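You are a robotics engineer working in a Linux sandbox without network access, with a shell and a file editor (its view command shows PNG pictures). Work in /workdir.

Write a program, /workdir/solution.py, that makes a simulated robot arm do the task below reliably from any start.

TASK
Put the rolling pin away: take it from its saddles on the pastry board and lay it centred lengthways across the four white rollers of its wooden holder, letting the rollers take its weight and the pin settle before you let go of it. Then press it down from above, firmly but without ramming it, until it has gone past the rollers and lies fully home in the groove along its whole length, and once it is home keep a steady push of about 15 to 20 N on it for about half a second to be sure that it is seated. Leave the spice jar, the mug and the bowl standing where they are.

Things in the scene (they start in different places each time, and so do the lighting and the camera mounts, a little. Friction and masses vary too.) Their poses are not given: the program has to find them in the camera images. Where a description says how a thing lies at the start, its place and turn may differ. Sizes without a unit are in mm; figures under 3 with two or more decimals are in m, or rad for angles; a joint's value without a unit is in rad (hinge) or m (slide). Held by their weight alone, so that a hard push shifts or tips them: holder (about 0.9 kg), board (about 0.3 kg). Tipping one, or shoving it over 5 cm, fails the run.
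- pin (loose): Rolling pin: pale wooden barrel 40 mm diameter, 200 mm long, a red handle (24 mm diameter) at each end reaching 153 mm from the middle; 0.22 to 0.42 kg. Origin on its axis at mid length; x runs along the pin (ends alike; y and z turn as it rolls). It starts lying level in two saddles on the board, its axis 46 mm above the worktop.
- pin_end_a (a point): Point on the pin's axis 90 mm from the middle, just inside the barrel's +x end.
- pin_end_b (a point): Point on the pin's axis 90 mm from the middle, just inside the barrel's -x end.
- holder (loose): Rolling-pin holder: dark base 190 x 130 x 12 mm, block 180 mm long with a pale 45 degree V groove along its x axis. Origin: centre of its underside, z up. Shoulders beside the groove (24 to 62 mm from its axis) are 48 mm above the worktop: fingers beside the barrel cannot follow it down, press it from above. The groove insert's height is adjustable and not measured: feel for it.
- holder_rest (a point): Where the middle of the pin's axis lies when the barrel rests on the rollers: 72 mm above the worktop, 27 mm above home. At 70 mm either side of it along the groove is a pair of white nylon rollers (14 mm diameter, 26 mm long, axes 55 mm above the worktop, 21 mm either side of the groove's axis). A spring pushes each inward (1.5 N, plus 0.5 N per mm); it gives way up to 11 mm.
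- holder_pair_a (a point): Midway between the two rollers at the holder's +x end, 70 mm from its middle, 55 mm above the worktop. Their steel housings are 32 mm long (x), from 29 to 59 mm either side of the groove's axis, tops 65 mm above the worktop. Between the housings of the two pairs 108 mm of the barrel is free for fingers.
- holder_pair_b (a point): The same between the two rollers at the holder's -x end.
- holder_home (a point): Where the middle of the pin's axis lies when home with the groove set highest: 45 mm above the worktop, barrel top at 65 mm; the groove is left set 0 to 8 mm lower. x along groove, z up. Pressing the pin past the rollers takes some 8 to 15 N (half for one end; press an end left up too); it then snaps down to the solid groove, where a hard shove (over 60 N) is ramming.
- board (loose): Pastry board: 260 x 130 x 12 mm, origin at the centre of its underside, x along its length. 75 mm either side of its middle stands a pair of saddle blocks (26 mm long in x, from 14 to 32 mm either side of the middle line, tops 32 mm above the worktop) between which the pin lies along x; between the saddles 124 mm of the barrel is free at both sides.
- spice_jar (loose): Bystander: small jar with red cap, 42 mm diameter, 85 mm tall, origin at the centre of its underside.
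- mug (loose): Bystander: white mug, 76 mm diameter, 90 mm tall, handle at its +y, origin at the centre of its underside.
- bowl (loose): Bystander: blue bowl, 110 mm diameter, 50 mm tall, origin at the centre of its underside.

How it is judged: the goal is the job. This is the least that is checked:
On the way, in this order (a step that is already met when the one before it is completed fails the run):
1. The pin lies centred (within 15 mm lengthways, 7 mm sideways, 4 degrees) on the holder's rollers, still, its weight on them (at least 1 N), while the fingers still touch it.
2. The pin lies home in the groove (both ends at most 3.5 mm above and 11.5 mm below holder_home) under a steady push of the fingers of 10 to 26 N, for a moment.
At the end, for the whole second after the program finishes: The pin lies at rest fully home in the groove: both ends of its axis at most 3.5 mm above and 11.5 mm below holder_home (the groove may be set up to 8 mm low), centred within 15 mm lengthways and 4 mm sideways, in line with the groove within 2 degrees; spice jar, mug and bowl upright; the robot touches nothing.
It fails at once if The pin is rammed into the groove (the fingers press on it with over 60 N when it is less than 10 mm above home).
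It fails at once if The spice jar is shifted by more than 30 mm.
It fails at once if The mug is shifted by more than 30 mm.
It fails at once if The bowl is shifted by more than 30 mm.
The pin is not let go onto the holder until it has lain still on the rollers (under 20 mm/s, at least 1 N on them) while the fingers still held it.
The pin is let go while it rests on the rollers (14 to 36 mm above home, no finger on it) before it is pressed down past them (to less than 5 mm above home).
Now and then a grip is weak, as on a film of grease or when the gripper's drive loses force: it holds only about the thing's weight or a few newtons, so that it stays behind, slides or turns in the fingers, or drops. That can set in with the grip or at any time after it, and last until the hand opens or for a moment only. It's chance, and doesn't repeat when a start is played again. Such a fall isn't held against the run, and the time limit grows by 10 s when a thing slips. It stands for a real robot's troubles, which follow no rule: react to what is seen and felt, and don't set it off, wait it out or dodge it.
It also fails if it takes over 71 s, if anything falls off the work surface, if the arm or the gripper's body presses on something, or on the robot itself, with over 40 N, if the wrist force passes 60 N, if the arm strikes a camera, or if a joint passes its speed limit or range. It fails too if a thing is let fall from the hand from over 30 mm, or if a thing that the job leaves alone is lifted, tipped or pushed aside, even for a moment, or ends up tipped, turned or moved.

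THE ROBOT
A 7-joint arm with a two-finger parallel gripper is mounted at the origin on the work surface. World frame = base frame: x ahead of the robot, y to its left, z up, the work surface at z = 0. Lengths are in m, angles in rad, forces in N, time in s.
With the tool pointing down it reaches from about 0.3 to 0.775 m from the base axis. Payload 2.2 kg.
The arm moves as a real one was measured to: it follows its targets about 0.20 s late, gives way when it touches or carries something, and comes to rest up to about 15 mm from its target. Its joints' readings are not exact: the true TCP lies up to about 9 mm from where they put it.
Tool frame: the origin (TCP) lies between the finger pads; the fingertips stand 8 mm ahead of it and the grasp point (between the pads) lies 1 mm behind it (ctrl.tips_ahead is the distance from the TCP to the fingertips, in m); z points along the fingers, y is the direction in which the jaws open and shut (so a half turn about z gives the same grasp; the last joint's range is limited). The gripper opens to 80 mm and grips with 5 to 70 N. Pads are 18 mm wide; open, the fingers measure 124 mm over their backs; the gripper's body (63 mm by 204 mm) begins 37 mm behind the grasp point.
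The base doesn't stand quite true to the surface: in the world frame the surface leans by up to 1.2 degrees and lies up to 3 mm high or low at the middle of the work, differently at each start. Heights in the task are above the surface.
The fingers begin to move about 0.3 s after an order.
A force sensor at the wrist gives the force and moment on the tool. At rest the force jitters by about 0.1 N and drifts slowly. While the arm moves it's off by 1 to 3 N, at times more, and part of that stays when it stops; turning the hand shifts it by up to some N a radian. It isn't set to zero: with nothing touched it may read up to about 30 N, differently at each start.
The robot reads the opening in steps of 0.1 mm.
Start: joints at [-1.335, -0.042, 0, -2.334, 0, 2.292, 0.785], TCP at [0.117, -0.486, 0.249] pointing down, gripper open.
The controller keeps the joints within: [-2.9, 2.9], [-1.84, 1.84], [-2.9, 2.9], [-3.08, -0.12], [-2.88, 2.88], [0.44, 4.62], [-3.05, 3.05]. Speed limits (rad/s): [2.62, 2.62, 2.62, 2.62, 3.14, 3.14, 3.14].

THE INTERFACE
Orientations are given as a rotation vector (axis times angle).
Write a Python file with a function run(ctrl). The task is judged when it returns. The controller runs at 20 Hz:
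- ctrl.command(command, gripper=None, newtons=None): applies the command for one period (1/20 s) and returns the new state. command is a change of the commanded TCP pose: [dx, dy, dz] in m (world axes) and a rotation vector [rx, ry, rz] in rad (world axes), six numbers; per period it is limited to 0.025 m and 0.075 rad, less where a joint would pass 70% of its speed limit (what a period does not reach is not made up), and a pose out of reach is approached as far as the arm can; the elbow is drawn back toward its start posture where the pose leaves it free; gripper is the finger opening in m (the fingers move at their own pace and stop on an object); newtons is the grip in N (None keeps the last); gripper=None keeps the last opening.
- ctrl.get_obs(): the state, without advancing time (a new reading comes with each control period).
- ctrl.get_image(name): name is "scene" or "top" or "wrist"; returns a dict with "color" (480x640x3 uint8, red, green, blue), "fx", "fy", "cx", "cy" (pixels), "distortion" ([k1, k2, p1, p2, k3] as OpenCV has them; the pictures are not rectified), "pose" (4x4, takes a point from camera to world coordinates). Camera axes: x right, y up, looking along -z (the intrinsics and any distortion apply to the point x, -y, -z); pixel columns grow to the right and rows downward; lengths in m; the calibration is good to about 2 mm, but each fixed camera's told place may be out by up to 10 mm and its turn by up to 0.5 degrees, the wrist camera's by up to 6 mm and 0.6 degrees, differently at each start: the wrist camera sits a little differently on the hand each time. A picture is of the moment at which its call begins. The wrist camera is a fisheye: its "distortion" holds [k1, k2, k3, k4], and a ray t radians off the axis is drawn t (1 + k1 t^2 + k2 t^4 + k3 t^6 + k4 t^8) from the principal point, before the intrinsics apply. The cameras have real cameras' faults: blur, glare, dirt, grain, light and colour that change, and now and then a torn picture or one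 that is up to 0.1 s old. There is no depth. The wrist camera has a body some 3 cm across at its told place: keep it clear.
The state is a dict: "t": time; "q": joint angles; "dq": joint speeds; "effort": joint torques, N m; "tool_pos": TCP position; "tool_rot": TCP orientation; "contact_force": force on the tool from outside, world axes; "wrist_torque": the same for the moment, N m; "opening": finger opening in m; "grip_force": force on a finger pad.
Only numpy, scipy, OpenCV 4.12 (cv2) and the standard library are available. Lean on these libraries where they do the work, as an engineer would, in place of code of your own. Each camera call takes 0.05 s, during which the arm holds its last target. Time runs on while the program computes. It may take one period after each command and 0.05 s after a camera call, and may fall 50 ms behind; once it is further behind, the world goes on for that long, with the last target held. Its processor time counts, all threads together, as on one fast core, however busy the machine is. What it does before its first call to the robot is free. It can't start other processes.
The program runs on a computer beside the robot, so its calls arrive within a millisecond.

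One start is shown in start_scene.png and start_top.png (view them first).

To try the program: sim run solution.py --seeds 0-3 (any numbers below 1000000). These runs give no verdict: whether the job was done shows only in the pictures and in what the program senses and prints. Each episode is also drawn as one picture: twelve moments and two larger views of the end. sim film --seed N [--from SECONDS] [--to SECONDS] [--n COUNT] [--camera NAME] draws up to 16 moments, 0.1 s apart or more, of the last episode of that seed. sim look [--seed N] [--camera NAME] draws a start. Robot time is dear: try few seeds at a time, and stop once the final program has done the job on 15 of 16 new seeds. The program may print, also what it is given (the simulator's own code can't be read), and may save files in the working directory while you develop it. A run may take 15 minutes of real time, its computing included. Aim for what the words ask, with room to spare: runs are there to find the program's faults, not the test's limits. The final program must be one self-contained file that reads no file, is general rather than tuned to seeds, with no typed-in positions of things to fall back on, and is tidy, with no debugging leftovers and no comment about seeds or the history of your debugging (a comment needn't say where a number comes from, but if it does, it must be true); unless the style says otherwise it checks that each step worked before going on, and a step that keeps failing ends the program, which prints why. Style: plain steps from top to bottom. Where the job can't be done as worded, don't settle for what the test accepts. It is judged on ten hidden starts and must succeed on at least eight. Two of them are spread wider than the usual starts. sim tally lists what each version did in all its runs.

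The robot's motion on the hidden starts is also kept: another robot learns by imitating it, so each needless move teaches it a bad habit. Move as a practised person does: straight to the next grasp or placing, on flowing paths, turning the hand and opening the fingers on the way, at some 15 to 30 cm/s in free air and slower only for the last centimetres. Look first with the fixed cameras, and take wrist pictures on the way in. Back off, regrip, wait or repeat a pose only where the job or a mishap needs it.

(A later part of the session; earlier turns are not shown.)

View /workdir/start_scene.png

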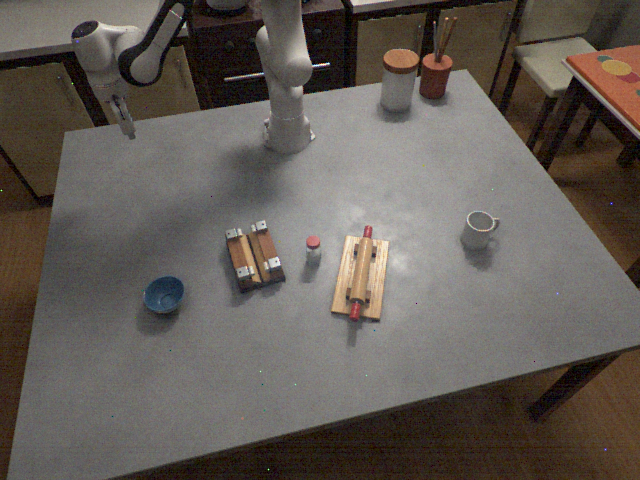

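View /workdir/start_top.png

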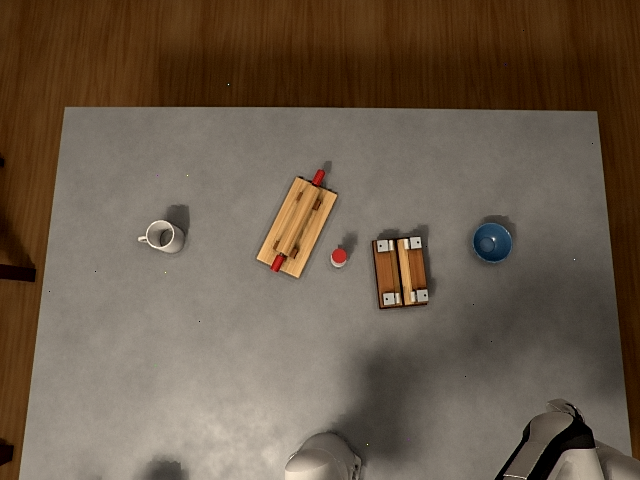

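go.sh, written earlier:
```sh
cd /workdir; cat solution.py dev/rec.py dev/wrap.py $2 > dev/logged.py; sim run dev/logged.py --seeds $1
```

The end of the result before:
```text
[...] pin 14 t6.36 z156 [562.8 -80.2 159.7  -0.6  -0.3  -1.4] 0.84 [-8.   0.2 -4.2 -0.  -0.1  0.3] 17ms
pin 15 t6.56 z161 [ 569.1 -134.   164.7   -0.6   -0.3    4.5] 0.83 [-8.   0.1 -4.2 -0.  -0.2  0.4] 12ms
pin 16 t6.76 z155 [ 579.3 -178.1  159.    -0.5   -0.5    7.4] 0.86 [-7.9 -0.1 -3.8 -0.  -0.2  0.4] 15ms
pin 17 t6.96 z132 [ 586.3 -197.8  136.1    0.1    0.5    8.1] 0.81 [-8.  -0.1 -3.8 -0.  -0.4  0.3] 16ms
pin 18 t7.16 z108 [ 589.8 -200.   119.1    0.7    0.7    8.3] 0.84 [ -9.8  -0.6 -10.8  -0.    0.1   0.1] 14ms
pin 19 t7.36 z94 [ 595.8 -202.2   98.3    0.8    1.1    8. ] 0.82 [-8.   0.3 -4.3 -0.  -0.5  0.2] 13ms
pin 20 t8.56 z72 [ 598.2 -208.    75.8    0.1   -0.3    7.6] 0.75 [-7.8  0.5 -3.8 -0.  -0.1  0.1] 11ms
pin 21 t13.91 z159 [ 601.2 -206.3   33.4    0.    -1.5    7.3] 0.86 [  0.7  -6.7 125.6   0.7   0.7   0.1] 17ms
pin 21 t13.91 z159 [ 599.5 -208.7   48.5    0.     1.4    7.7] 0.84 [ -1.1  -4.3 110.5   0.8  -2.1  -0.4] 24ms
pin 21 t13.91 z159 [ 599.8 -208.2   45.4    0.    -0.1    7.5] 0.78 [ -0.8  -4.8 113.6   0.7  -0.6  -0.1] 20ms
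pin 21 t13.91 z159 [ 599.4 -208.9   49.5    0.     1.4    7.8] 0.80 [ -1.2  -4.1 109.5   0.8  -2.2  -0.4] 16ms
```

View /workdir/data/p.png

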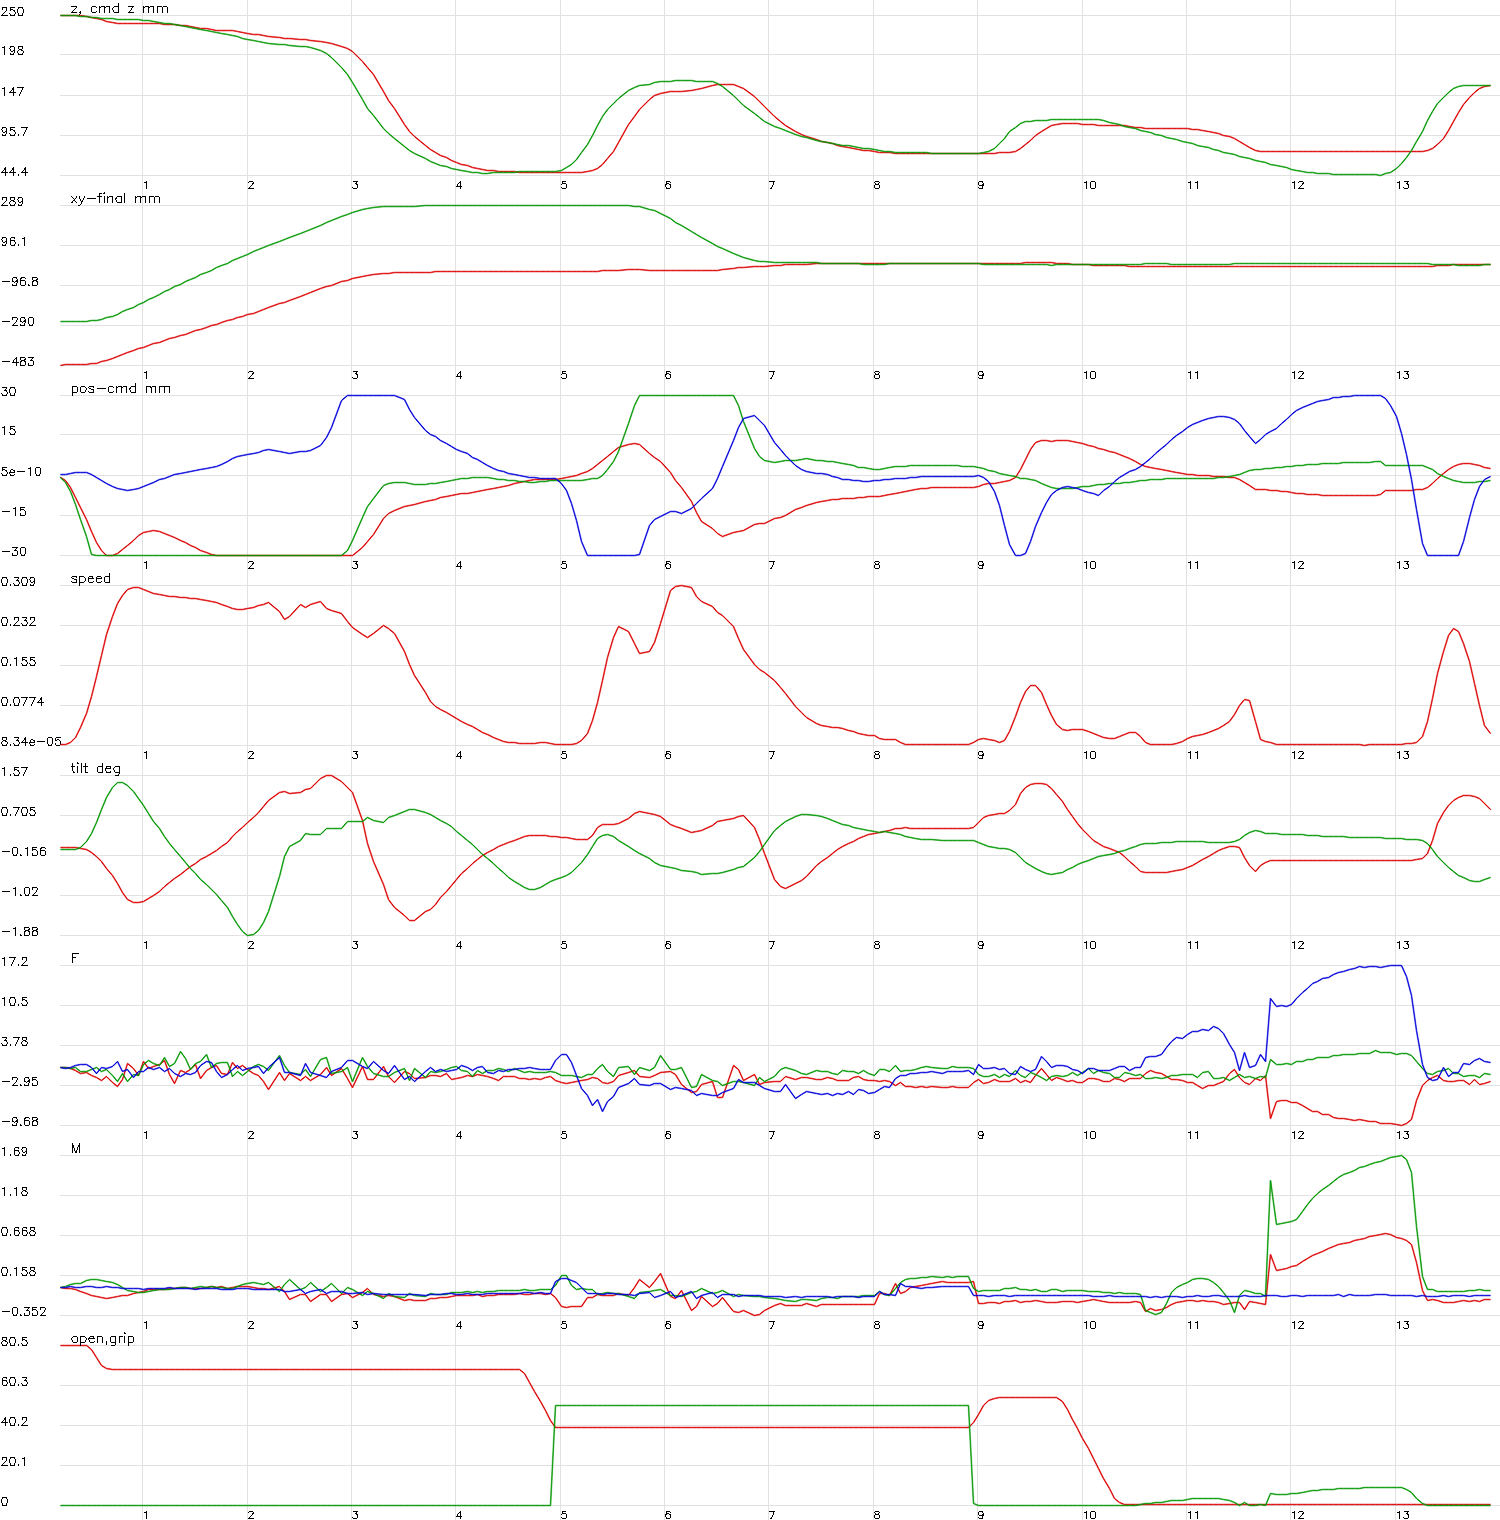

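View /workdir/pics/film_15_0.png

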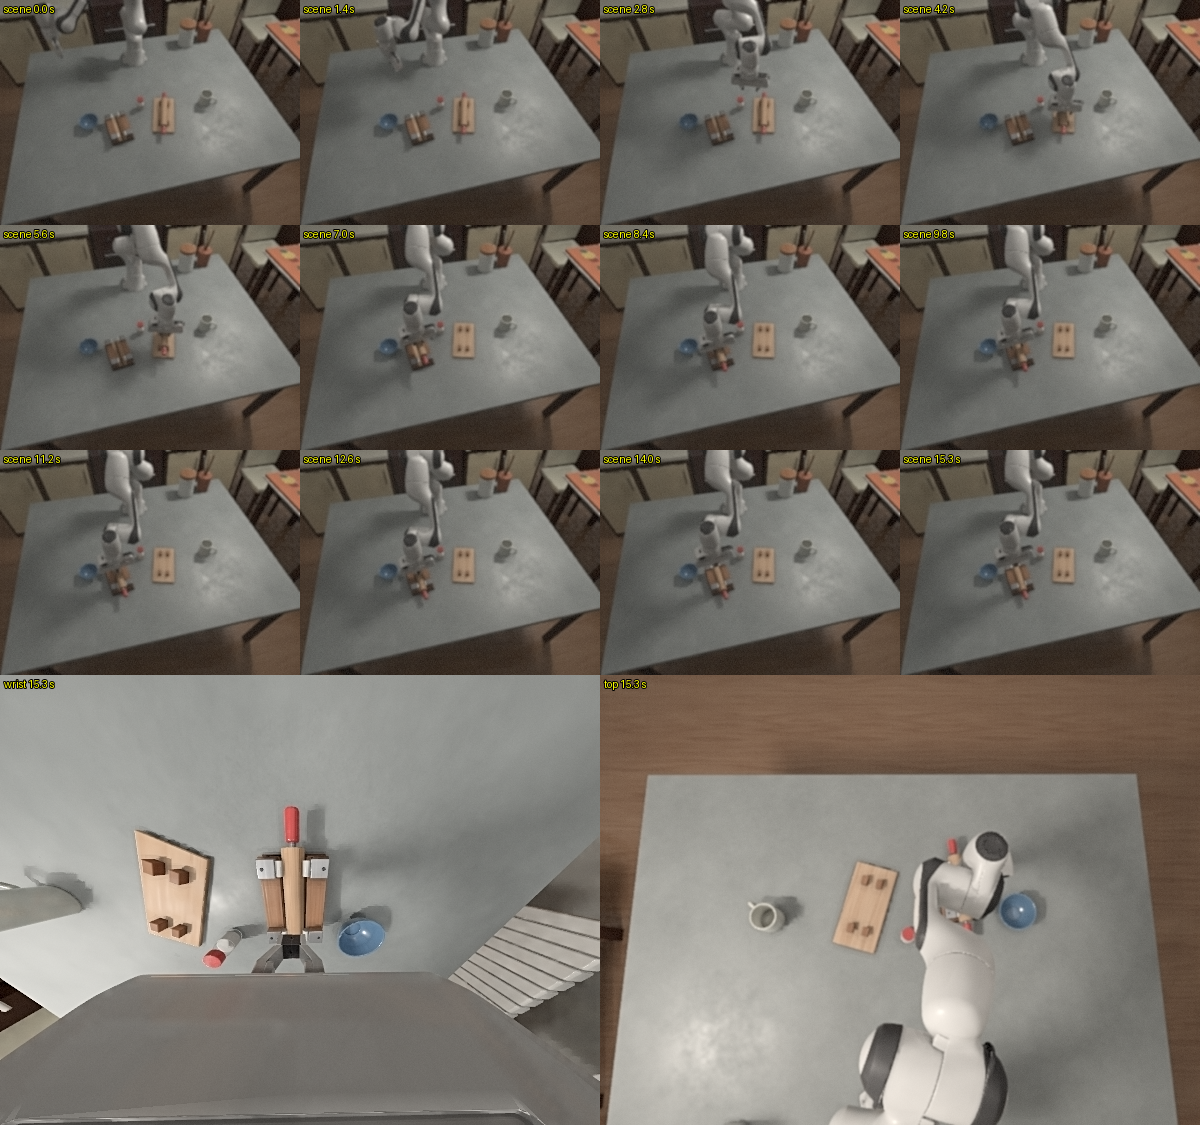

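```bash
cd /workdir; cat > dev/ed.py <<'E'
def edit(*pairs,f='/workdir/solution.py'):
    s=open(f).read()
    for a,b in zip(pairs[::2],pairs[1::2]):
        if isinstance(a,tuple):
            i=s.index(a[0]); j=s.index(a[1],i) if a[1] else len(s); s=s[:i]+b+s[j:]
        else:
            assert s.count(a)==1,(s.count(a),a); s=s.replace(a,b)
    open(f,'w').write(s)
E
PYTHONPATH=dev python3 - <<'E'
from ed import edit
edit(
"BOARD = [Box(WOOD, (-130, 130), (-65, 65), (0, 12))]","BOARD = [Box(WOOD, (-130, 130), (-65, 65), (0, 12), step=8)]",
("    def shift(self, offset):","    def sight_holder"),'''    def sight_board(self, picture):
        """The board gives a better height than the pin does. How far the fixed camera was out
        on it is taken to hold for the other things too."""
        board, share = fit_outline(picture, self.board, BOARD, [picture.hand, (self.pin, PIN)],
                                   (20, 20, 15, 0.5, 0.5, 3), (14, 6, 3) if self.board_sightings else (24, 10, 4))
        if share > 0.5:
            self.board_sightings.append(level(board[:3, 3], heading_of(board)))
            board = median_pose(self.board_sightings[-5:])
            offset = board[:3, 3] - self.board[:3, 3]
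            self.board, self.holder, self.pin = board, pose(offset) @ self.holder, pose(offset) @ self.pin
            self.bystanders = [(centre + offset[:2], radius, top) for centre, radius, top in self.bystanders]

    def sight_pin(self, picture, guess, reaches=(14, 6, 3)):
        if self.in_saddles and self.board_sightings:
            guess = raised(guess, self.board[2, 3] + SADDLE_HEIGHT - guess[2, 3])
            spread = (15, 15, 0, 0, 0, 3)
        else:
            spread = (20, 20, 12, 0, 0 if self.in_saddles else 8, 4)
        return fit_outline(picture, guess, PIN, [picture.hand, (self.board, BOARD), (self.holder, HOLDER)],
                           spread, reaches)

''',
("        self.fallen = False","\n    def sight_board"),'''        self.in_saddles = True
        self.board_sightings, self.holder_sightings = [], []
''',
"    first_fix, grasp = scene.pin, choose_grasp(scene)","    grasp = choose_grasp(scene)",
("            pin, share = scene.sight_pin(arm.look(), scene.pin, (14, 6, 3) if","        if to_go < 55 * MM and not"),'''            picture = arm.look()
            if scene.in_saddles:
                scene.sight_board(picture)
            pin, share = scene.sight_pin(picture, scene.pin, (14, 6, 3) if len(sightings) > 1 else (24, 10, 4))
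            if share > 0.5:
                sightings.append(pin)
                scene.pin = median_pose(sightings[-5:])
            move.goal = scene.pin @ grasp
''',
"    scene.fallen = True\n    radial","    scene.in_saddles = False\n    radial",
"    scene.fallen = True\n    for _","    scene.in_saddles = False\n    for _",
("    arm.wait(0.6, lambda: np.linalg.norm(difference(move.goal","    if not arm.wait(0.8"),'''        if to_go < 5 * MM and np.linalg.norm((move.goal - arm.tool)[:3, 3]) < 15 * MM:
            arm.grip_order = 0.0        # the fingers take longer to arrive than the arm
    scene.empty_force = arm.force[2]
    arm.grip_order = 0.0
    arm.wait(0.6, lambda: arm.opening < 48 * MM)
''',
"        arm.step(raised(arm.reference, -drop), trimmed=(1, 1, 0))","        free = force[2] < 8\n        arm.step(raised(arm.reference, -drop), trimmed=(free, free, 0))",
)
E
sed -i "s/'holder' if solids is HOLDER else/'holder' if solids is HOLDER else 'board' if solids is BOARD else/" dev/wrap.py; sh dev/go.sh 1-4
```

```text
seed 1: ran (16.25 s, 0.25 s of it while the program computed)
  peaks (forces smoothed over 0.04 s; joint_speed as a share of its limit): {'wrist_N': 19.53, 'joint_speed': 0.29}
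  printed:
    0.10 choose_grasp [ 0.  0.  0. -0.  0.  0.]
    4.15 pick [-1.6  0.  -2.  -0.   0.5  0. ]
    7.72 carry [ 1.4081 -8.2449 -7.6686]
    9.22 feel_down 0.0733
    9.27 lay_down (True, [2.2, -0.3, 0.1], np.float64(-0.2), 'W', np.float64(3.0))
    13.82 feel_down 0.1044
    13.82 press 0.0309
    14.95 lift_off (array([-0.0016, -0.0076]), [10.1, 1.1, -31.6])
    stroke 0.03091765048006359 ends [-0.00160619 -0.00763563]
    The pin is home.
    run_144_423
seed 2: ran (16.67 s, 0.23 s of it while the program computed)
  peaks (forces smoothed over 0.04 s; joint_speed as a share of its limit): {'wrist_N': 20.66, 'joint_speed': 0.24}
  printed:
    0.15 choose_grasp [ 0.  0.  0. 12.  0.  0.]
    5.15 pick [-2.1  0.  -2.6 -0.   0.   0. ]
    8.33 carry [ -0.6426  -3.6904 -17.051 ]
    9.58 feel_down 0.0693
    9.63 lay_down (True, [2.0, 0.7, -1.6], np.float64(0.3), 'W', np.float64(2.9))
    14.18 feel_down 0.1015
    14.18 press 0.0341
    15.38 lift_off (array([-0.0077, -0.0073]), [8.9, 0.1, -34.5])
    stroke 0.034130337661401305 ends [-0.00774982 -0.00729985]
    The pin is home.
    run_38_1411
seed 3: ran (15.22 s, 0.28 s of it while the program computed)
  peaks (forces smoothed over 0.04 s; joint_speed as a share of its limit): {'wrist_N': 21.42, 'joint_speed': 0.26}
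  printed:
    0.15 choose_grasp [ 0.  0.  0. -0.  0.  0.]
    3.90 pick [-2.   0.  -1.9 -0.   0.4  0. ]
    7.03 carry [ 4.3185  0.4478 -3.2543]
    7.83 feel_down 0.0745
    7.88 lay_down (True, [4.0, 0.7, 2.1], np.float64(0.7), 'W', np.float64(3.4))
    12.73 feel_down 0.1041
    12.73 press 0.03
    13.87 lift_off (array([-0.0108, -0.0037]), [11.9, -0.5, -34.2])
    stroke 0.029974395645018775 ends [-0.01080489 -0.00368051]
    The pin is home.
    run_464_50
seed 4: ran (17.48 s, 0.13 s of it while the program computed)
  peaks (forces smoothed over 0.04 s; joint_speed as a share of its limit): {'wrist_N': 21.61, 'joint_speed': 0.25}
  printed:
    0.10 choose_grasp [ 0.  0.  0. 12.  0.  0.]
    5.25 pick [-2.9  0.  -3.4 -0.  -0.2  0. ]
    8.65 carry [-10.8983  -1.0393  -6.6898]
    9.80 feel_down 0.0772
    9.85 lay_down (True, [2.9, 1.0, 0.0], np.float64(-0.3), 'W', np.float64(3.6))
    15.05 feel_down 0.1073
    15.05 press 0.0304
    16.18 lift_off (array([-0.0085, -0.007 ]), [6.2, -1.5, -34.8])
    stroke 0.030358982500709022 ends [-0.00849111 -0.00703779]
    The pin is home.
    run_1159_348
seed 1 drawn, picture: /workdir/pics/film_19_1.png
seed 2 drawn, picture: /workdir/pics/film_19_2.png
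seed 3 drawn, picture: /workdir/pics/film_19_3.png
seed 4 drawn, picture: /workdir/pics/film_19_4.png
4 run
```

```bash
cd /workdir; cat > dev/pl2.py <<'E'
import sys,pickle; sys.path.insert(0,'dev'); sys.path.insert(0,'.')
from plot import *; import solution as S
out=[]
for f in sys.argv[1:]:
    d=pickle.load(open('data/run_%s.pkl'%f,'rb')); L=d['log']
    g=lambda k:np.array([l[3][k] for l in L]); t=g('t'); P=g('tool_pos')
    H=[n[3] for n in d['notes'] if n[1]=='holder'][-2]
    cmd=d['ims'][0][1]['tool_pos']+np.cumsum([l[0][:3] for l in L],0)
    m=t>t[-1]-8.3; Hi=np.linalg.inv(H); p=S.apply(Hi,P)*1e3; c=S.apply(Hi,cmd)*1e3
    F=(g('contact_force')-g('contact_force')[-1])@H[:3,:3]
    out+=[(f+' z cmdz',t[m],np.c_[p[:,2],c[:,2]][m]),('x y cmdx cmdy',t[m],np.clip(np.c_[p[:,:2],c[:,:2]][m],-25,25)),('F',t[m],F[m])]
plot(out,'data/p.png',H=200)
E
python3 dev/pl2.py 464_50 144_423 1159_348; python3 dev/notes.py data/run_464_50.pkl
```

View /workdir/data/p.png

```text
board 2 t1.20 z231 [ 498.7 -299.3  -12.    -0.1   -0.1   -0.1] 0.85 [   9.4 -240.5  240.7    0.     0.6  -62.9] 7ms
board 3 t1.40 z226 [ 498.9 -305.    -2.1   -0.2   -0.2    0.3] 0.97 [  48.5 -194.1  227.7    0.3    0.3  -54.2] 9ms
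board 4 t1.60 z214 [ 500.  -303.4   -2.7   -0.2   -0.3    0.2] 0.97 [  75.3 -148.6  217.7    0.    -0.1  -43.1] 7ms
board 5 t1.80 z206 [ 501.7 -302.3   -1.9   -0.2   -0.2    0.3] 1.00 [  85.  -102.1  209.4   -0.2   -0.2  -31.6] 10ms
board 6 t2.00 z203 [ 502.7 -302.    -1.4   -0.1   -0.2    0.2] 1.00 [ 74.3 -60.6 205.6   0.1  -0.5 -19.9] 7ms
board 7 t2.20 z194 [ 505.9 -298.4   -7.4    0.1    0.     0.2] 0.75 [ 53.2 -28.6 201.8   0.5  -0.5  -9.3] 8ms
board 8 t2.40 z166 [ 502.9 -300.5   -1.2    0.    -0.2   -0.2] 0.78 [ 26.2  -3.1 167.7   0.3   0.1  -1.1] 15ms
board 9 t2.60 z123 [ 502.4 -299.1   -2.4   -0.    -0.5   -0.5] 1.00 [ 13.3   2.4 125.3  -0.3   0.6   2.6] 8ms
board 10 t2.80 z88 [ 502.1 -298.2   -2.3   -0.1   -0.5   -0.6] 1.00 [11.4 -1.3 89.9 -0.8  0.8  3. ] 11ms
holder 0 t0.00 z250 [630.3  90.3   0.    0.    0.  -12.2] 0.79  20ms
holder 15 t5.30 z141 [638.5  96.8  -2.6  -0.3  -0.6 -11.6] 0.76  24ms
holder 16 t5.50 z143 [638.   96.   -1.1  -0.2  -0.4 -11.8] 0.72  20ms
holder 17 t5.70 z151 [637.7  94.1   0.2  -0.1  -0.6 -11.6] 0.75  24ms
holder 18 t5.90 z157 [638.7  93.2   1.3  -0.   -0.1 -10.6] 0.88  20ms
holder 19 t6.13 z154 [636.6  90.4   6.8   0.    0.  -11.4] 0.92  20ms
holder 20 t6.33 z139 [638.   96.6  -1.5  -0.   -0.1 -12.8] 0.82  20ms
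holder 21 t6.53 z113 [636.5  94.6   2.1  -0.   -0.3 -12.9] 0.86  20ms
holder 22 t6.73 z95 [636.8  94.6   0.3  -0.1  -0.4 -13. ] 0.83  21ms
holder 23 t7.83 z74 [636.4  96.7   6.    0.   -0.2 -13.1] 0.69  24ms
holder 24 t13.73 z157 [639.9  94.3   4.1   0.1  -0.3 -13.8] 0.71  24ms
pads 1 t0.10 z250 [ 117.3 -486.5  251.9 -179.9   -0.   -76.4] 0.72 [   0.3   -0.1   -2.3 -179.9    0.    -0.1] 12ms
pin 2 t1.20 z231 [ 489.5 -297.4   34.     0.     0.     0.1] 0.72 [   3.5 -232.8  194.8    0.1    0.4  -63.2] 16ms
pin 3 t1.40 z226 [ 489.2 -298.9   39.     0.     0.     0.5] 0.74 [  38.  -189.7  186.6    0.4    0.1  -54.4] 12ms
pin 4 t1.60 z214 [ 490.6 -300.3   43.3    0.     0.     0.6] 0.90 [  66.6 -144.6  171.6    0.3   -0.3  -43.5] 12ms
pin 5 t1.80 z206 [ 492.2 -299.1   43.6    0.     0.     0.3] 0.80 [  75.6 -100.1  163.7   -0.    -0.5  -31.6] 18ms
pin 6 t2.00 z203 [ 492.8 -299.9   43.9    0.     0.     0.6] 0.72 [ 64.8 -59.3 160.1   0.3  -0.7 -20.3] 15ms
pin 7 t2.20 z194 [ 496.3 -298.9   43.9    0.     0.     0.7] 0.63 [ 44.4 -26.4 150.4   0.5  -0.5  -9.8] 12ms
pin 8 t2.40 z166 [ 494.8 -297.4   44.1    0.     0.    -0.3] 0.66 [ 18.1  -5.8 122.4   0.3  -0.1  -1. ] 16ms
pin 9 t2.60 z123 [ 493.3 -297.2   44.1    0.     0.    -0.5] 0.74 [ 4.2 -0.1 78.8 -0.3  0.1  2.6] 16ms
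pin 10 t2.80 z88 [ 493.8 -299.6   43.7    0.     0.     0.6] 0.82 [ 2.9 -0.8 43.9 -0.7  0.3  1.8] 12ms
pin 11 t4.50 z79 [ 499.4 -306.2   81.5   -0.6   -0.7   -1.6] 0.86 [-1.8  0.9 -2.9  0.   0.3  0.8] 16ms
pin 12 t4.70 z121 [ 505.1 -298.1  123.4   -0.8   -2.5   -1.4] 0.80 [-2.9  0.3 -2.6  0.   1.9  1. ] 13ms
pin 13 t4.90 z139 [ 514.1 -264.7  141.    -0.5   -2.9   -0.7] 0.85 [-2.9  0.1 -2.   0.   2.3  1.1] 14ms
pin 14 t5.10 z140 [ 529.5 -209.2  141.9   -0.    -2.9   -2. ] 0.88 [-2.8 -0.1 -1.7  0.   2.6  1.2] 14ms
pin 15 t5.30 z141 [ 547.  -151.4  143.4    0.2   -2.4   -4.5] 0.81 [-2.9  0.1 -2.2  0.   2.3  1.2] 14ms
pin 16 t5.50 z143 [560.2 -97.  145.8   0.4  -2.   -7.5] 0.85 [-3.   0.1 -2.4  0.   2.1  1.1] 14ms
pin 17 t5.70 z151 [573.8 -41.3 153.8   0.5  -2.1 -10.2] 0.88 [-3.1  0.1 -2.6  0.   2.2  1.1] 14ms
pin 18 t5.90 z157 [589.3  13.9 160.2   0.7  -4.1 -12.1] 0.18 [-5.9 -0.4 -3.1  0.   4.3  0.9] 12ms
pin 18 t5.90 z157 [591.9  12.7 156.1   0.7 -10.7 -11.5] 0.16 [-3.1  0.4  1.   0.1 10.8  0.3] 16ms
pin 18 t5.90 z157 [593.5  12.8 159.4   0.7  11.7 -11. ] 0.00 [ -1.6  -0.   -2.3  -0.  -11.6   0. ] 8ms
pin 18 t5.90 z157 [592.4  13.  158.    0.7 -24.3 -11.5] 0.00 [-2.6  0.  -1.  -0.  24.4  0. ] 4ms
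pin 18 t5.90 z157 [589.9  13.3 159.8   0.7  26.3 -10.9] 0.17 [ -5.1   0.1  -2.7  -0.  -26.2   0.1] 22ms
pin 19 t6.13 z154 [613.3  62.8 156.3   1.1  -1.  -13.3] 0.78 [-2.8  0.6 -1.8  0.   1.5  1. ] 11ms
pin 20 t6.33 z139 [625.6  82.7 140.1   1.1  -0.6 -13.8] 0.85 [-2.5  0.4 -1.   0.   1.4  1.1] 11ms
pin 21 t6.53 z113 [631.4  91.6 113.6   0.4   0.5 -13.8] 0.72 [-2.4 -0.  -0.6  0.   1.4  1.3] 12ms
pin 22 t6.73 z95 [635.5  91.1  97.3   0.    0.5 -13.8] 0.73 [-3.1 -0.3 -2.6  0.   1.4  1.4] 14ms
pin 23 t7.83 z74 [639.8  94.6  82.6  -0.8   2.2 -13.5] 0.82 [-4.   0.  -8.4  0.  -2.2  1.2] 15ms
pin 24 t13.73 z157 [648.2  91.4  39.8   0.   -2.3 -13. ] 0.97 [  9.6   0.3 117.6  -0.    1.7   0. ] 16ms
pin 24 t13.73 z157 [646.6  91.6  51.1  -0.    3.5 -12.9] 0.85 [  8.1   0.4 106.3  -0.1  -4.   -0.1] 16ms
pin 24 t13.73 z157 [647.4  91.1  43.8   0.   -1.6 -12.9] 0.95 [  8.9   0.8 113.6  -0.    1.1  -0.1] 16ms
pin 24 t13.73 z157 [646.9  90.9  48.7   0.    0.2 -12.8] 0.93 [  8.5   1.1 108.7  -0.   -0.8  -0.2] 16ms
```

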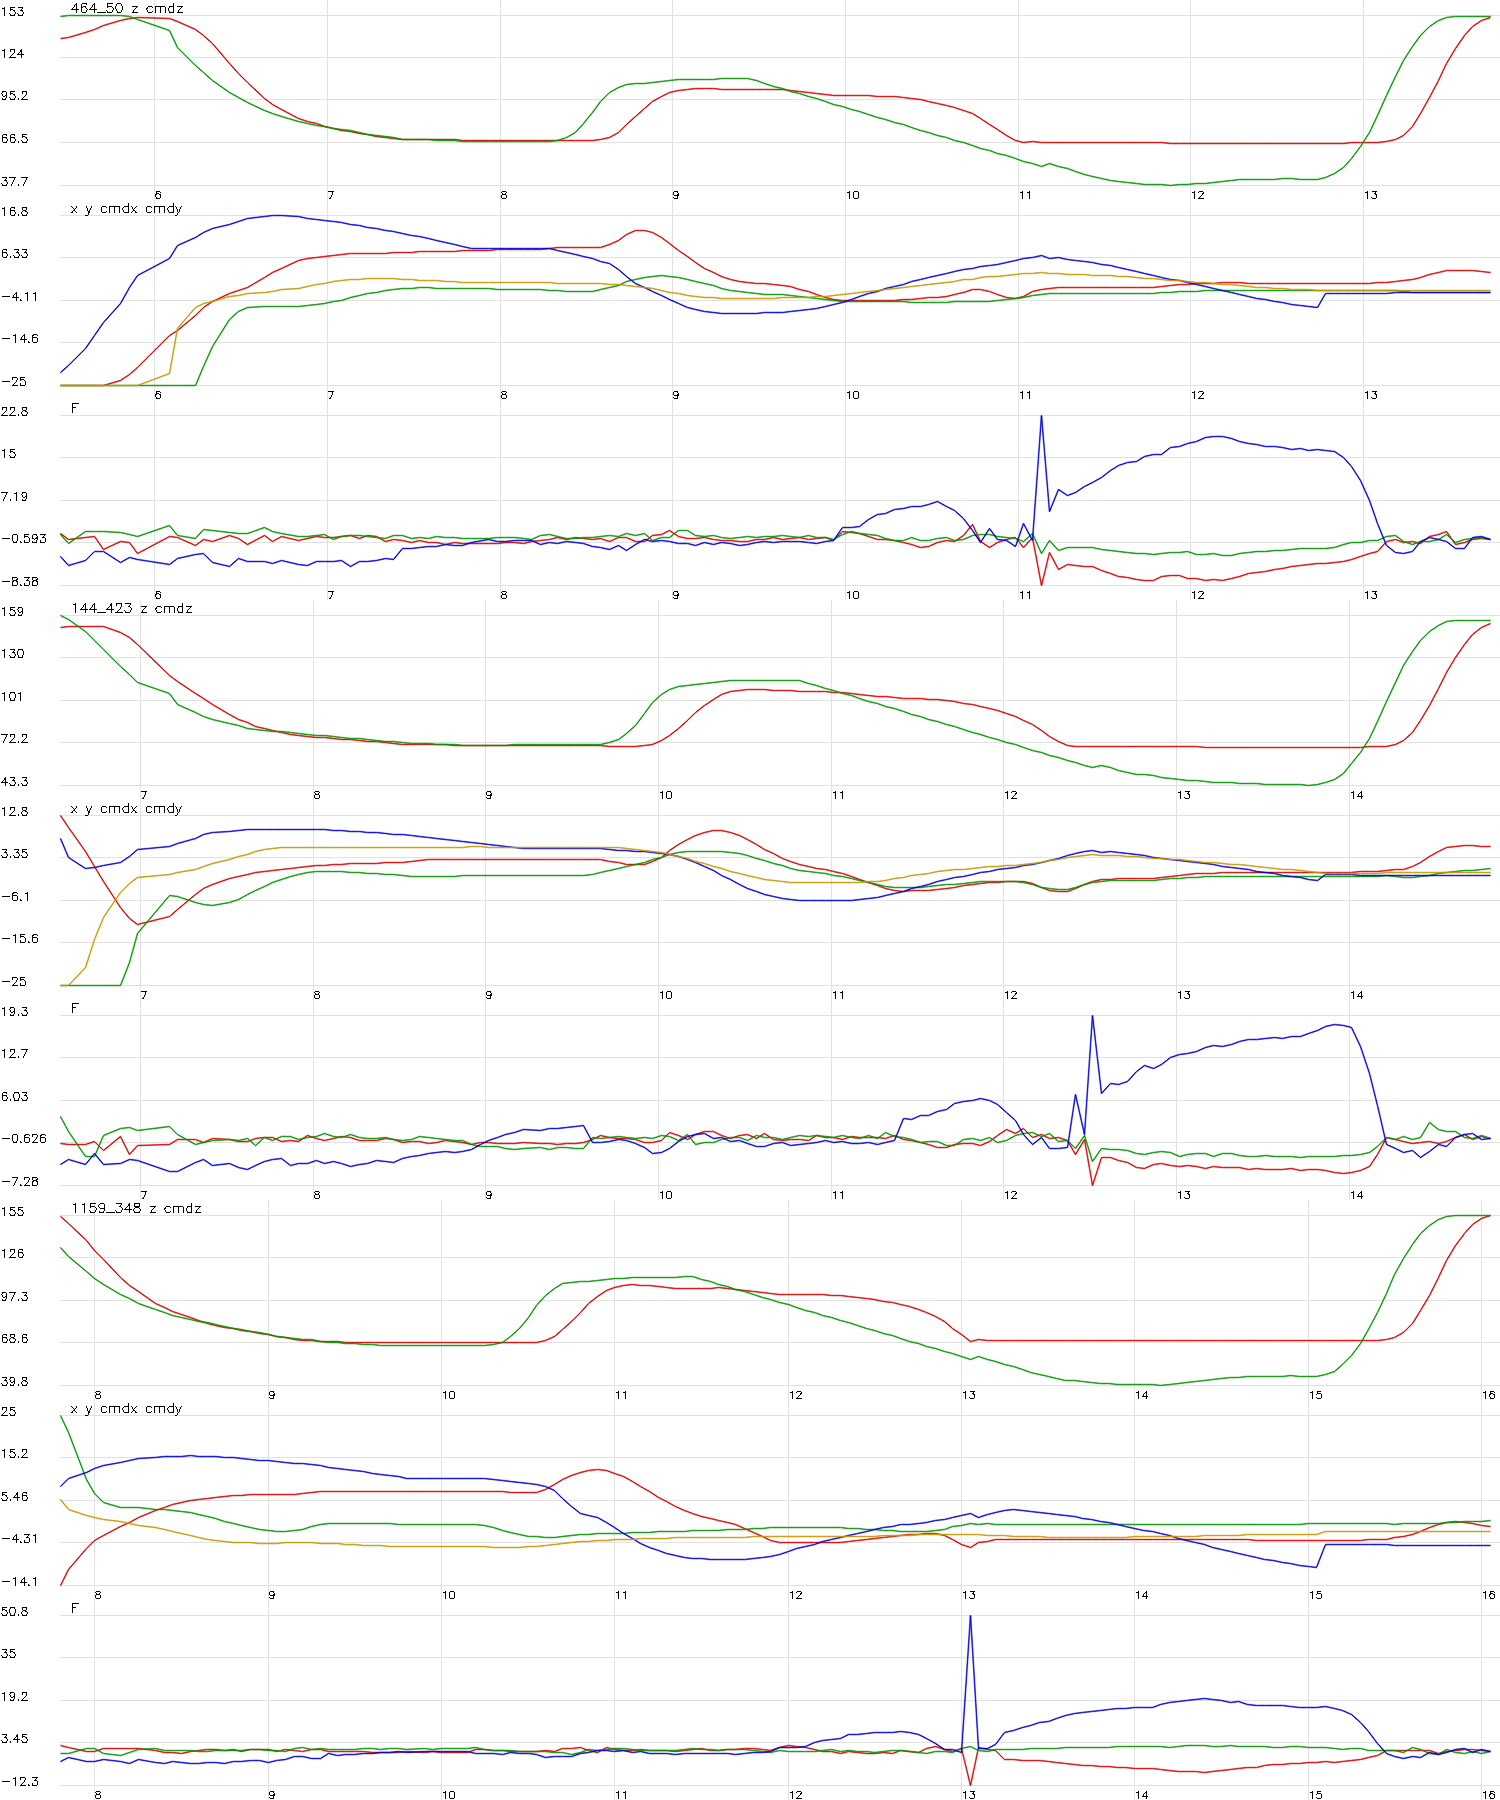

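```bash
cd /workdir; cat > dev/ident.py <<'E'
import sys,pickle,glob; sys.path.insert(0,'dev'); sys.path.insert(0,'.')
import numpy as np, solution as S
np.set_printoptions(suppress=True,linewidth=200,precision=4)
DH=[(0,.333,0),(0,0,-1),(0,.316,1),(.0825,0,1),(-.0825,.384,-1),(0,0,1),(.088,.107+.1034,1)]
def fk(q):
    T=np.eye(4); ax=[]
    for (a,d,al),qi in zip(DH,q):
        T=T@S.pose((a,0,0),(al*np.pi/2,0,0))@S.pose((0,0,d),(0,0,qi)); ax.append((T[:3,2],T[:3,3]))
    T=T@S.pose(rotvec=(0,0,-np.pi/4))
    return T,np.array([np.r_[np.cross(z,T[:3,3]-p),z] for z,p in ax]).T
def load(f):
    d=pickle.load(open(f,'rb')); L=d['log']; o0=d['ims'][0][1]
    c=S.pose(o0['tool_pos'],o0['tool_rot']); C=[]
    for l in L: c=S.moved(c,l[0]); C.append(c)
    g=lambda k:np.array([l[3][k] for l in L])
    return g('t'),C,g('q'),g('dq'),g('contact_force')-o0['contact_force'],[S.pose(l[3]['tool_pos'],l[3]['tool_rot']) for l in L],g('effort'),g('opening')
if __name__=='__main__':
  R=[load(f) for f in glob.glob('data/run_*')+glob.glob('data/probe_*')]
  print(S.difference(fk(R[0][2][100])[0],R[0][5][100]))
  for delay in (0,.05,.1,.15,.2):
    A=[];B=[]
    for t,C,q,dq,F,T,eff,op in R:
        ddq=np.gradient(dq,t,axis=0)
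        F=F*[0,0,1]
        for i in range(10,len(t)):
            if (op[i]<.002): continue
            j=np.searchsorted(t,t[i]-delay+1e-3)-1
            _,J=fk(q[i]); e=S.difference(C[j],T[i]); W=np.array([1,1,1,.2,.2,.2])
            if np.linalg.norm(J[:3]@dq[i])<.01: continue
            A.append(W[:,None]*np.hstack([J*dq[i],J*np.tanh(dq[i]/.01),J*ddq[i],-J*(J[:3].T@F[i])])); B.append(W*e)
    A=np.vstack(A);B=np.hstack(B); x=np.linalg.lstsq(A,B,rcond=None)[0]
    print(delay,(A@x-B).reshape(-1,6).std(0)*1e3); print(x.reshape(4,7))
E
python3 dev/ident.py
```

```text
[-0.     -0.      0.0008 -0.     -0.      0.    ]
0 [5.0888 3.9058 4.9277 2.1997 2.4102 2.1226]
[[ 0.1668  0.2479  0.1731  0.2425  0.1758  0.3322  0.1983]
 [ 0.0055  0.0062  0.0043  0.0075  0.0179  0.0073  0.0146]
 [ 0.0097  0.0165  0.014   0.0142  0.0029  0.0203  0.0101]
 [ 0.      0.0068  0.002  -0.0022 -0.1438  0.0092  0.    ]]
0.05 [4.366  3.3758 3.941  2.163  2.1653 1.7731]
[[ 0.1257  0.1964  0.1229  0.1927  0.1318  0.2657  0.1404]
 [ 0.0019  0.0064  0.0013  0.0075  0.017   0.0093  0.0149]
 [ 0.0102  0.0108  0.0125  0.0079  0.001   0.0137  0.0078]
 [-0.      0.0065  0.0051 -0.0006  0.03    0.0003  0.    ]]
0.1 [3.7849 2.9751 3.5652 2.138  1.9956 1.6327]
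[[ 0.0781  0.1536  0.0815  0.1476  0.0896  0.2109  0.0958]
 [ 0.001   0.0059  0.      0.0075  0.0166  0.011   0.0139]
 [ 0.0075  0.0045  0.0033  0.0013 -0.0027  0.0066 -0.0003]
 [-0.      0.0062  0.0069  0.0003  0.0852 -0.0032  0.    ]]
0.15 [3.5071 3.2449 3.6495 2.1384 1.9121 1.7928]
[[ 0.0252  0.1067  0.0356  0.0981  0.0429  0.1567  0.0464]
 [ 0.0014  0.0056  0.0003  0.0079  0.0168  0.012   0.0137]
 [ 0.0014 -0.0016 -0.0024 -0.0045 -0.0035 -0.0002 -0.0044]
 [-0.      0.006   0.0067  0.0006  0.1007 -0.0034  0.    ]]
0.2 [3.4312 2.6656 3.464  2.1618 1.839  1.7316]
[[-0.0207  0.0687 -0.0173  0.0562 -0.0005  0.1127  0.0034]
 [ 0.0021  0.0043  0.0014  0.0074  0.0168  0.0121  0.0129]
 [ 0.0022 -0.0046  0.0015 -0.0067 -0.0029 -0.0035 -0.002 ]
 [-0.      0.0055  0.0036  0.0012  0.1153 -0.0042  0.    ]]
```

```bash
cd /workdir; cat > dev/id2.py <<'E'
import sys; sys.path.insert(0,'dev')
from ident import *; from plot import plot
out=[]
for f in ['data/run_464_50.pkl',glob.glob('data/probe_*')[0]]:
    t,C,q,dq,F,T,eff,op=load(f); E=[];Q=[]
    for i in range(len(t)):
        j=max(0,np.searchsorted(t,t[i]-.1+1e-3)-1); x=q[i].copy()
        for k in range(3):
            X,J=fk(x); X=X@S.pose((0,0,-.0008)); e=S.difference(C[j],X); J[:,2]=0; x+=np.linalg.pinv(J)@e
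        E.append(x-q[i])
    E=np.array(E)
    lag=np.array([.08,.15,.08,.15,.09,.21,.095])
    for k in (0,1,3,4,5): out.append(('j%d resid mrad / dq*100 / Fz'%(k+1),t,np.c_[(E[:,k]-lag[k]*dq[:,k])*1e3,np.clip(dq[:,k]*100,-20,20),F[:,2]]))
plot(out,'data/p.png',H=190)
E
python3 dev/id2.py
```

View /workdir/data/p.png

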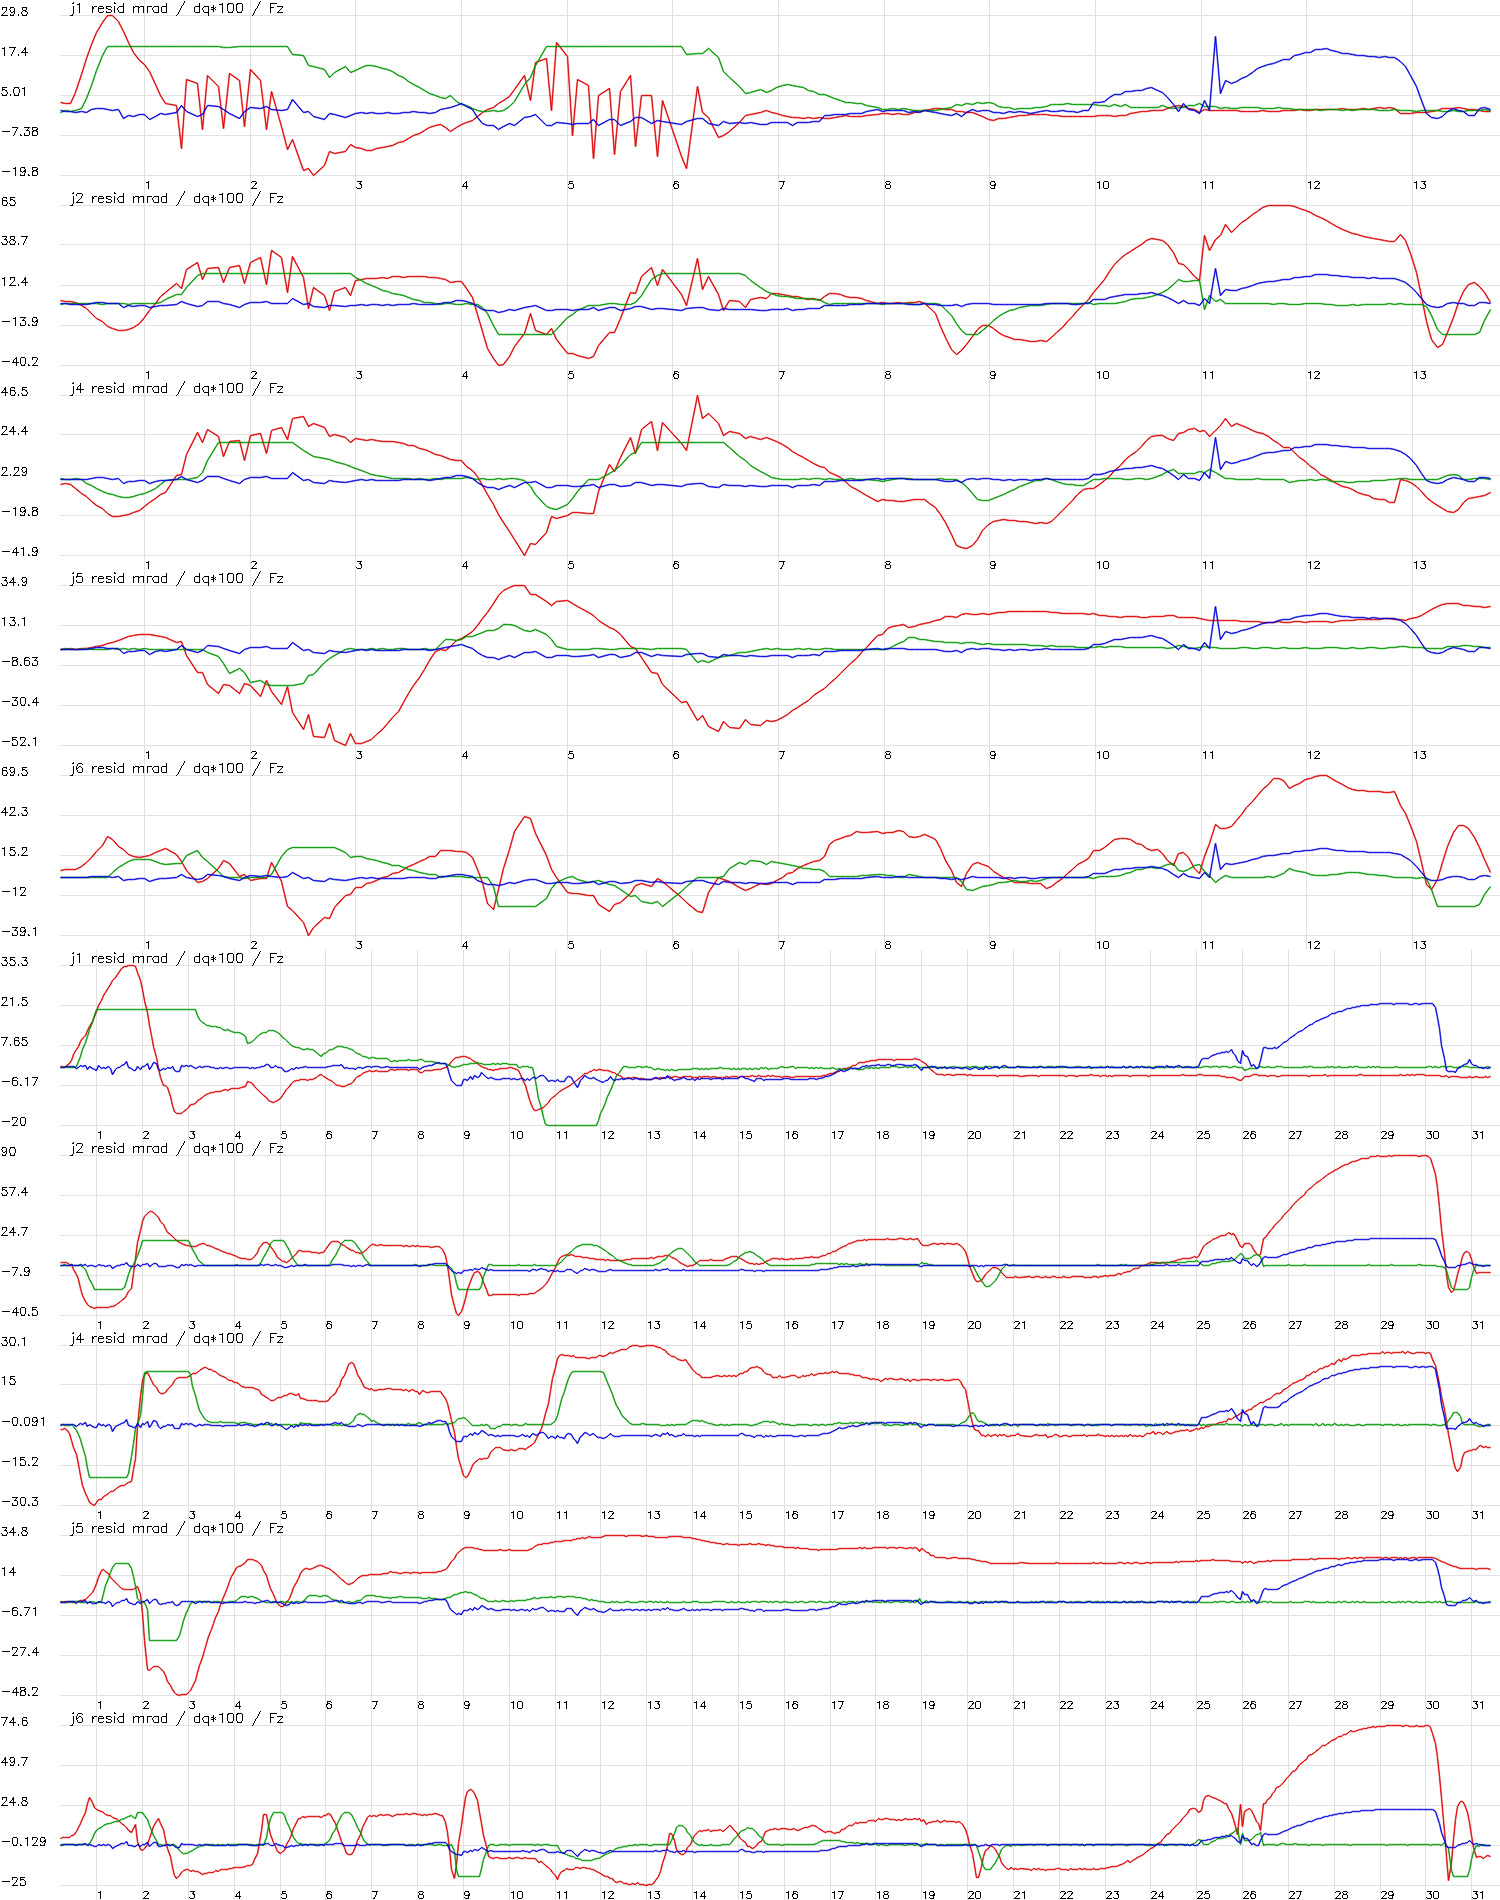

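```bash
cd /workdir; cat > dev/id3.py <<'E'
import sys; sys.path.insert(0,'dev')
from ident import *
from scipy.optimize import least_squares
segs=[]
for f in glob.glob('data/run_*')+glob.glob('data/probe_*'):
    t,C,q,dq,F,T,eff,op=load(f); F=F-np.median(F[(op<.03)][:8],axis=0)
    P=np.array([x[:3,3] for x in T]); Cp=np.array([x[:3,3] for x in C])
    ipk=np.where(F[:,2]>14)[0][-1]; rad=S.unit(P[ipk]*[1,1,0])
    i0=[i for i in range(ipk) if abs(P[i,2]-P[ipk,2])>.0015][-1]+4
    m=np.arange(i0,ipk-3); Cd=np.c_[[np.interp(t-.12,t,Cp[:,k]) for k in range(3)]].T-P
    A=np.c_[Cd[m]@rad,Cd[m,2]]*1e3; B=np.c_[F[m]@rad,F[m,2]]
    print(f,'r=%.2f'%np.linalg.norm(P[ipk,:2]),'first',A[0],B[0],'last',A[-1],B[-1])
    _,J=fk(q[ipk]); Kq=np.diag([40,30,50,25,35,25,10.])+J.T@np.diag([400,400,400,15,15,15.])@J
    K=np.linalg.inv(J@np.linalg.inv(Kq)@J.T)[:3,:3]; U=np.c_[rad,[0,0,1]]; print('   model K',(U.T@K@U).ravel()/1e3, -(U.T@K@U)@A[-1]/1e3)
    s=np.where(op<.03)[0][0]-20; segs.append((t[s:i0-5],Cp[s:i0-5,2],P[s:i0-5,2],F[s:i0-5,2]))
def simz(x,t,c,z0,F):
    K,D,m,fr,d,b=x; z=z0;v=0;out=[];tt=np.arange(t[0],t[-1]+.005,.005); cc=np.interp(tt-d,t,c); FF=np.interp(tt,t,F)
    for ci,Fi in zip(cc,FF):
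        v+=.005*(K*(ci-z)-D*v-fr*np.tanh(v/.004)+Fi+b)/m; z+=.005*v; out.append(z)
    return np.interp(t,tt,out)
r=least_squares(lambda x:np.hstack([simz(x,t,c,z[0],F)-z for t,c,z,F in segs])*1e3,[600,80,8,2,.08,0],x_scale=[100,10,1,1,.02,1],diff_step=1e-2,bounds=([0,0,3,0,0,-5],[2e3,500,30,6,.3,5]))
print(r.x,r.fun.std())
E
python3 dev/id3.py
```

```text
data/run_513_1643.pkl r=0.63 first [  4.9978 -12.2094] [-7.0321 11.8054] last [  8.7266 -29.8271] [-8.2025 17.2466]
   model K [ 1.1021 -0.0998 -0.0998  0.6015] [-12.5932  18.8115]
data/run_464_50.pkl r=0.64 first [  8.7697 -11.5429] [-8.9179 23.2608] last [ -4.3164 -24.2784] [-5.0574 16.8566]
   model K [ 1.1498 -0.1061 -0.1061  0.5938] [ 2.3867 13.9597]
data/run_144_423.pkl r=0.51 first [  8.1336 -10.1121] [-8.0605 20.0241] last [ -0.696  -25.6503] [-5.6614 18.1725]
   model K [ 0.8706 -0.1016 -0.1016  0.732 ] [-1.9995 18.7055]
data/run_1159_348.pkl r=0.65 first [  5.7361 -11.755 ] [-0.191   3.3379] last [ -5.2812 -23.8691] [-4.5512 17.2421]
   model K [ 1.167  -0.1025 -0.1025  0.5893] [ 3.7159 13.5253]
data/run_38_1411.pkl r=0.60 first [ 8.1393 -9.1939] [-1.8465  3.9614] last [  1.0384 -29.301 ] [-7.2029 19.0033]
   model K [ 1.0106 -0.1022 -0.1022  0.6292] [-4.0439 18.5431]
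data/probe_547.pkl r=0.63 first [ 3.8476 -7.7199] [-2.2273  6.4496] last [  3.8092 -37.9426] [-9.0316 21.844 ]
   model K [ 1.1062 -0.1003 -0.1003  0.6003] [-8.0188 23.1599]
[504.419   56.663    6.8891   3.417    0.0322  -2.0699] 1.082189819811472
```

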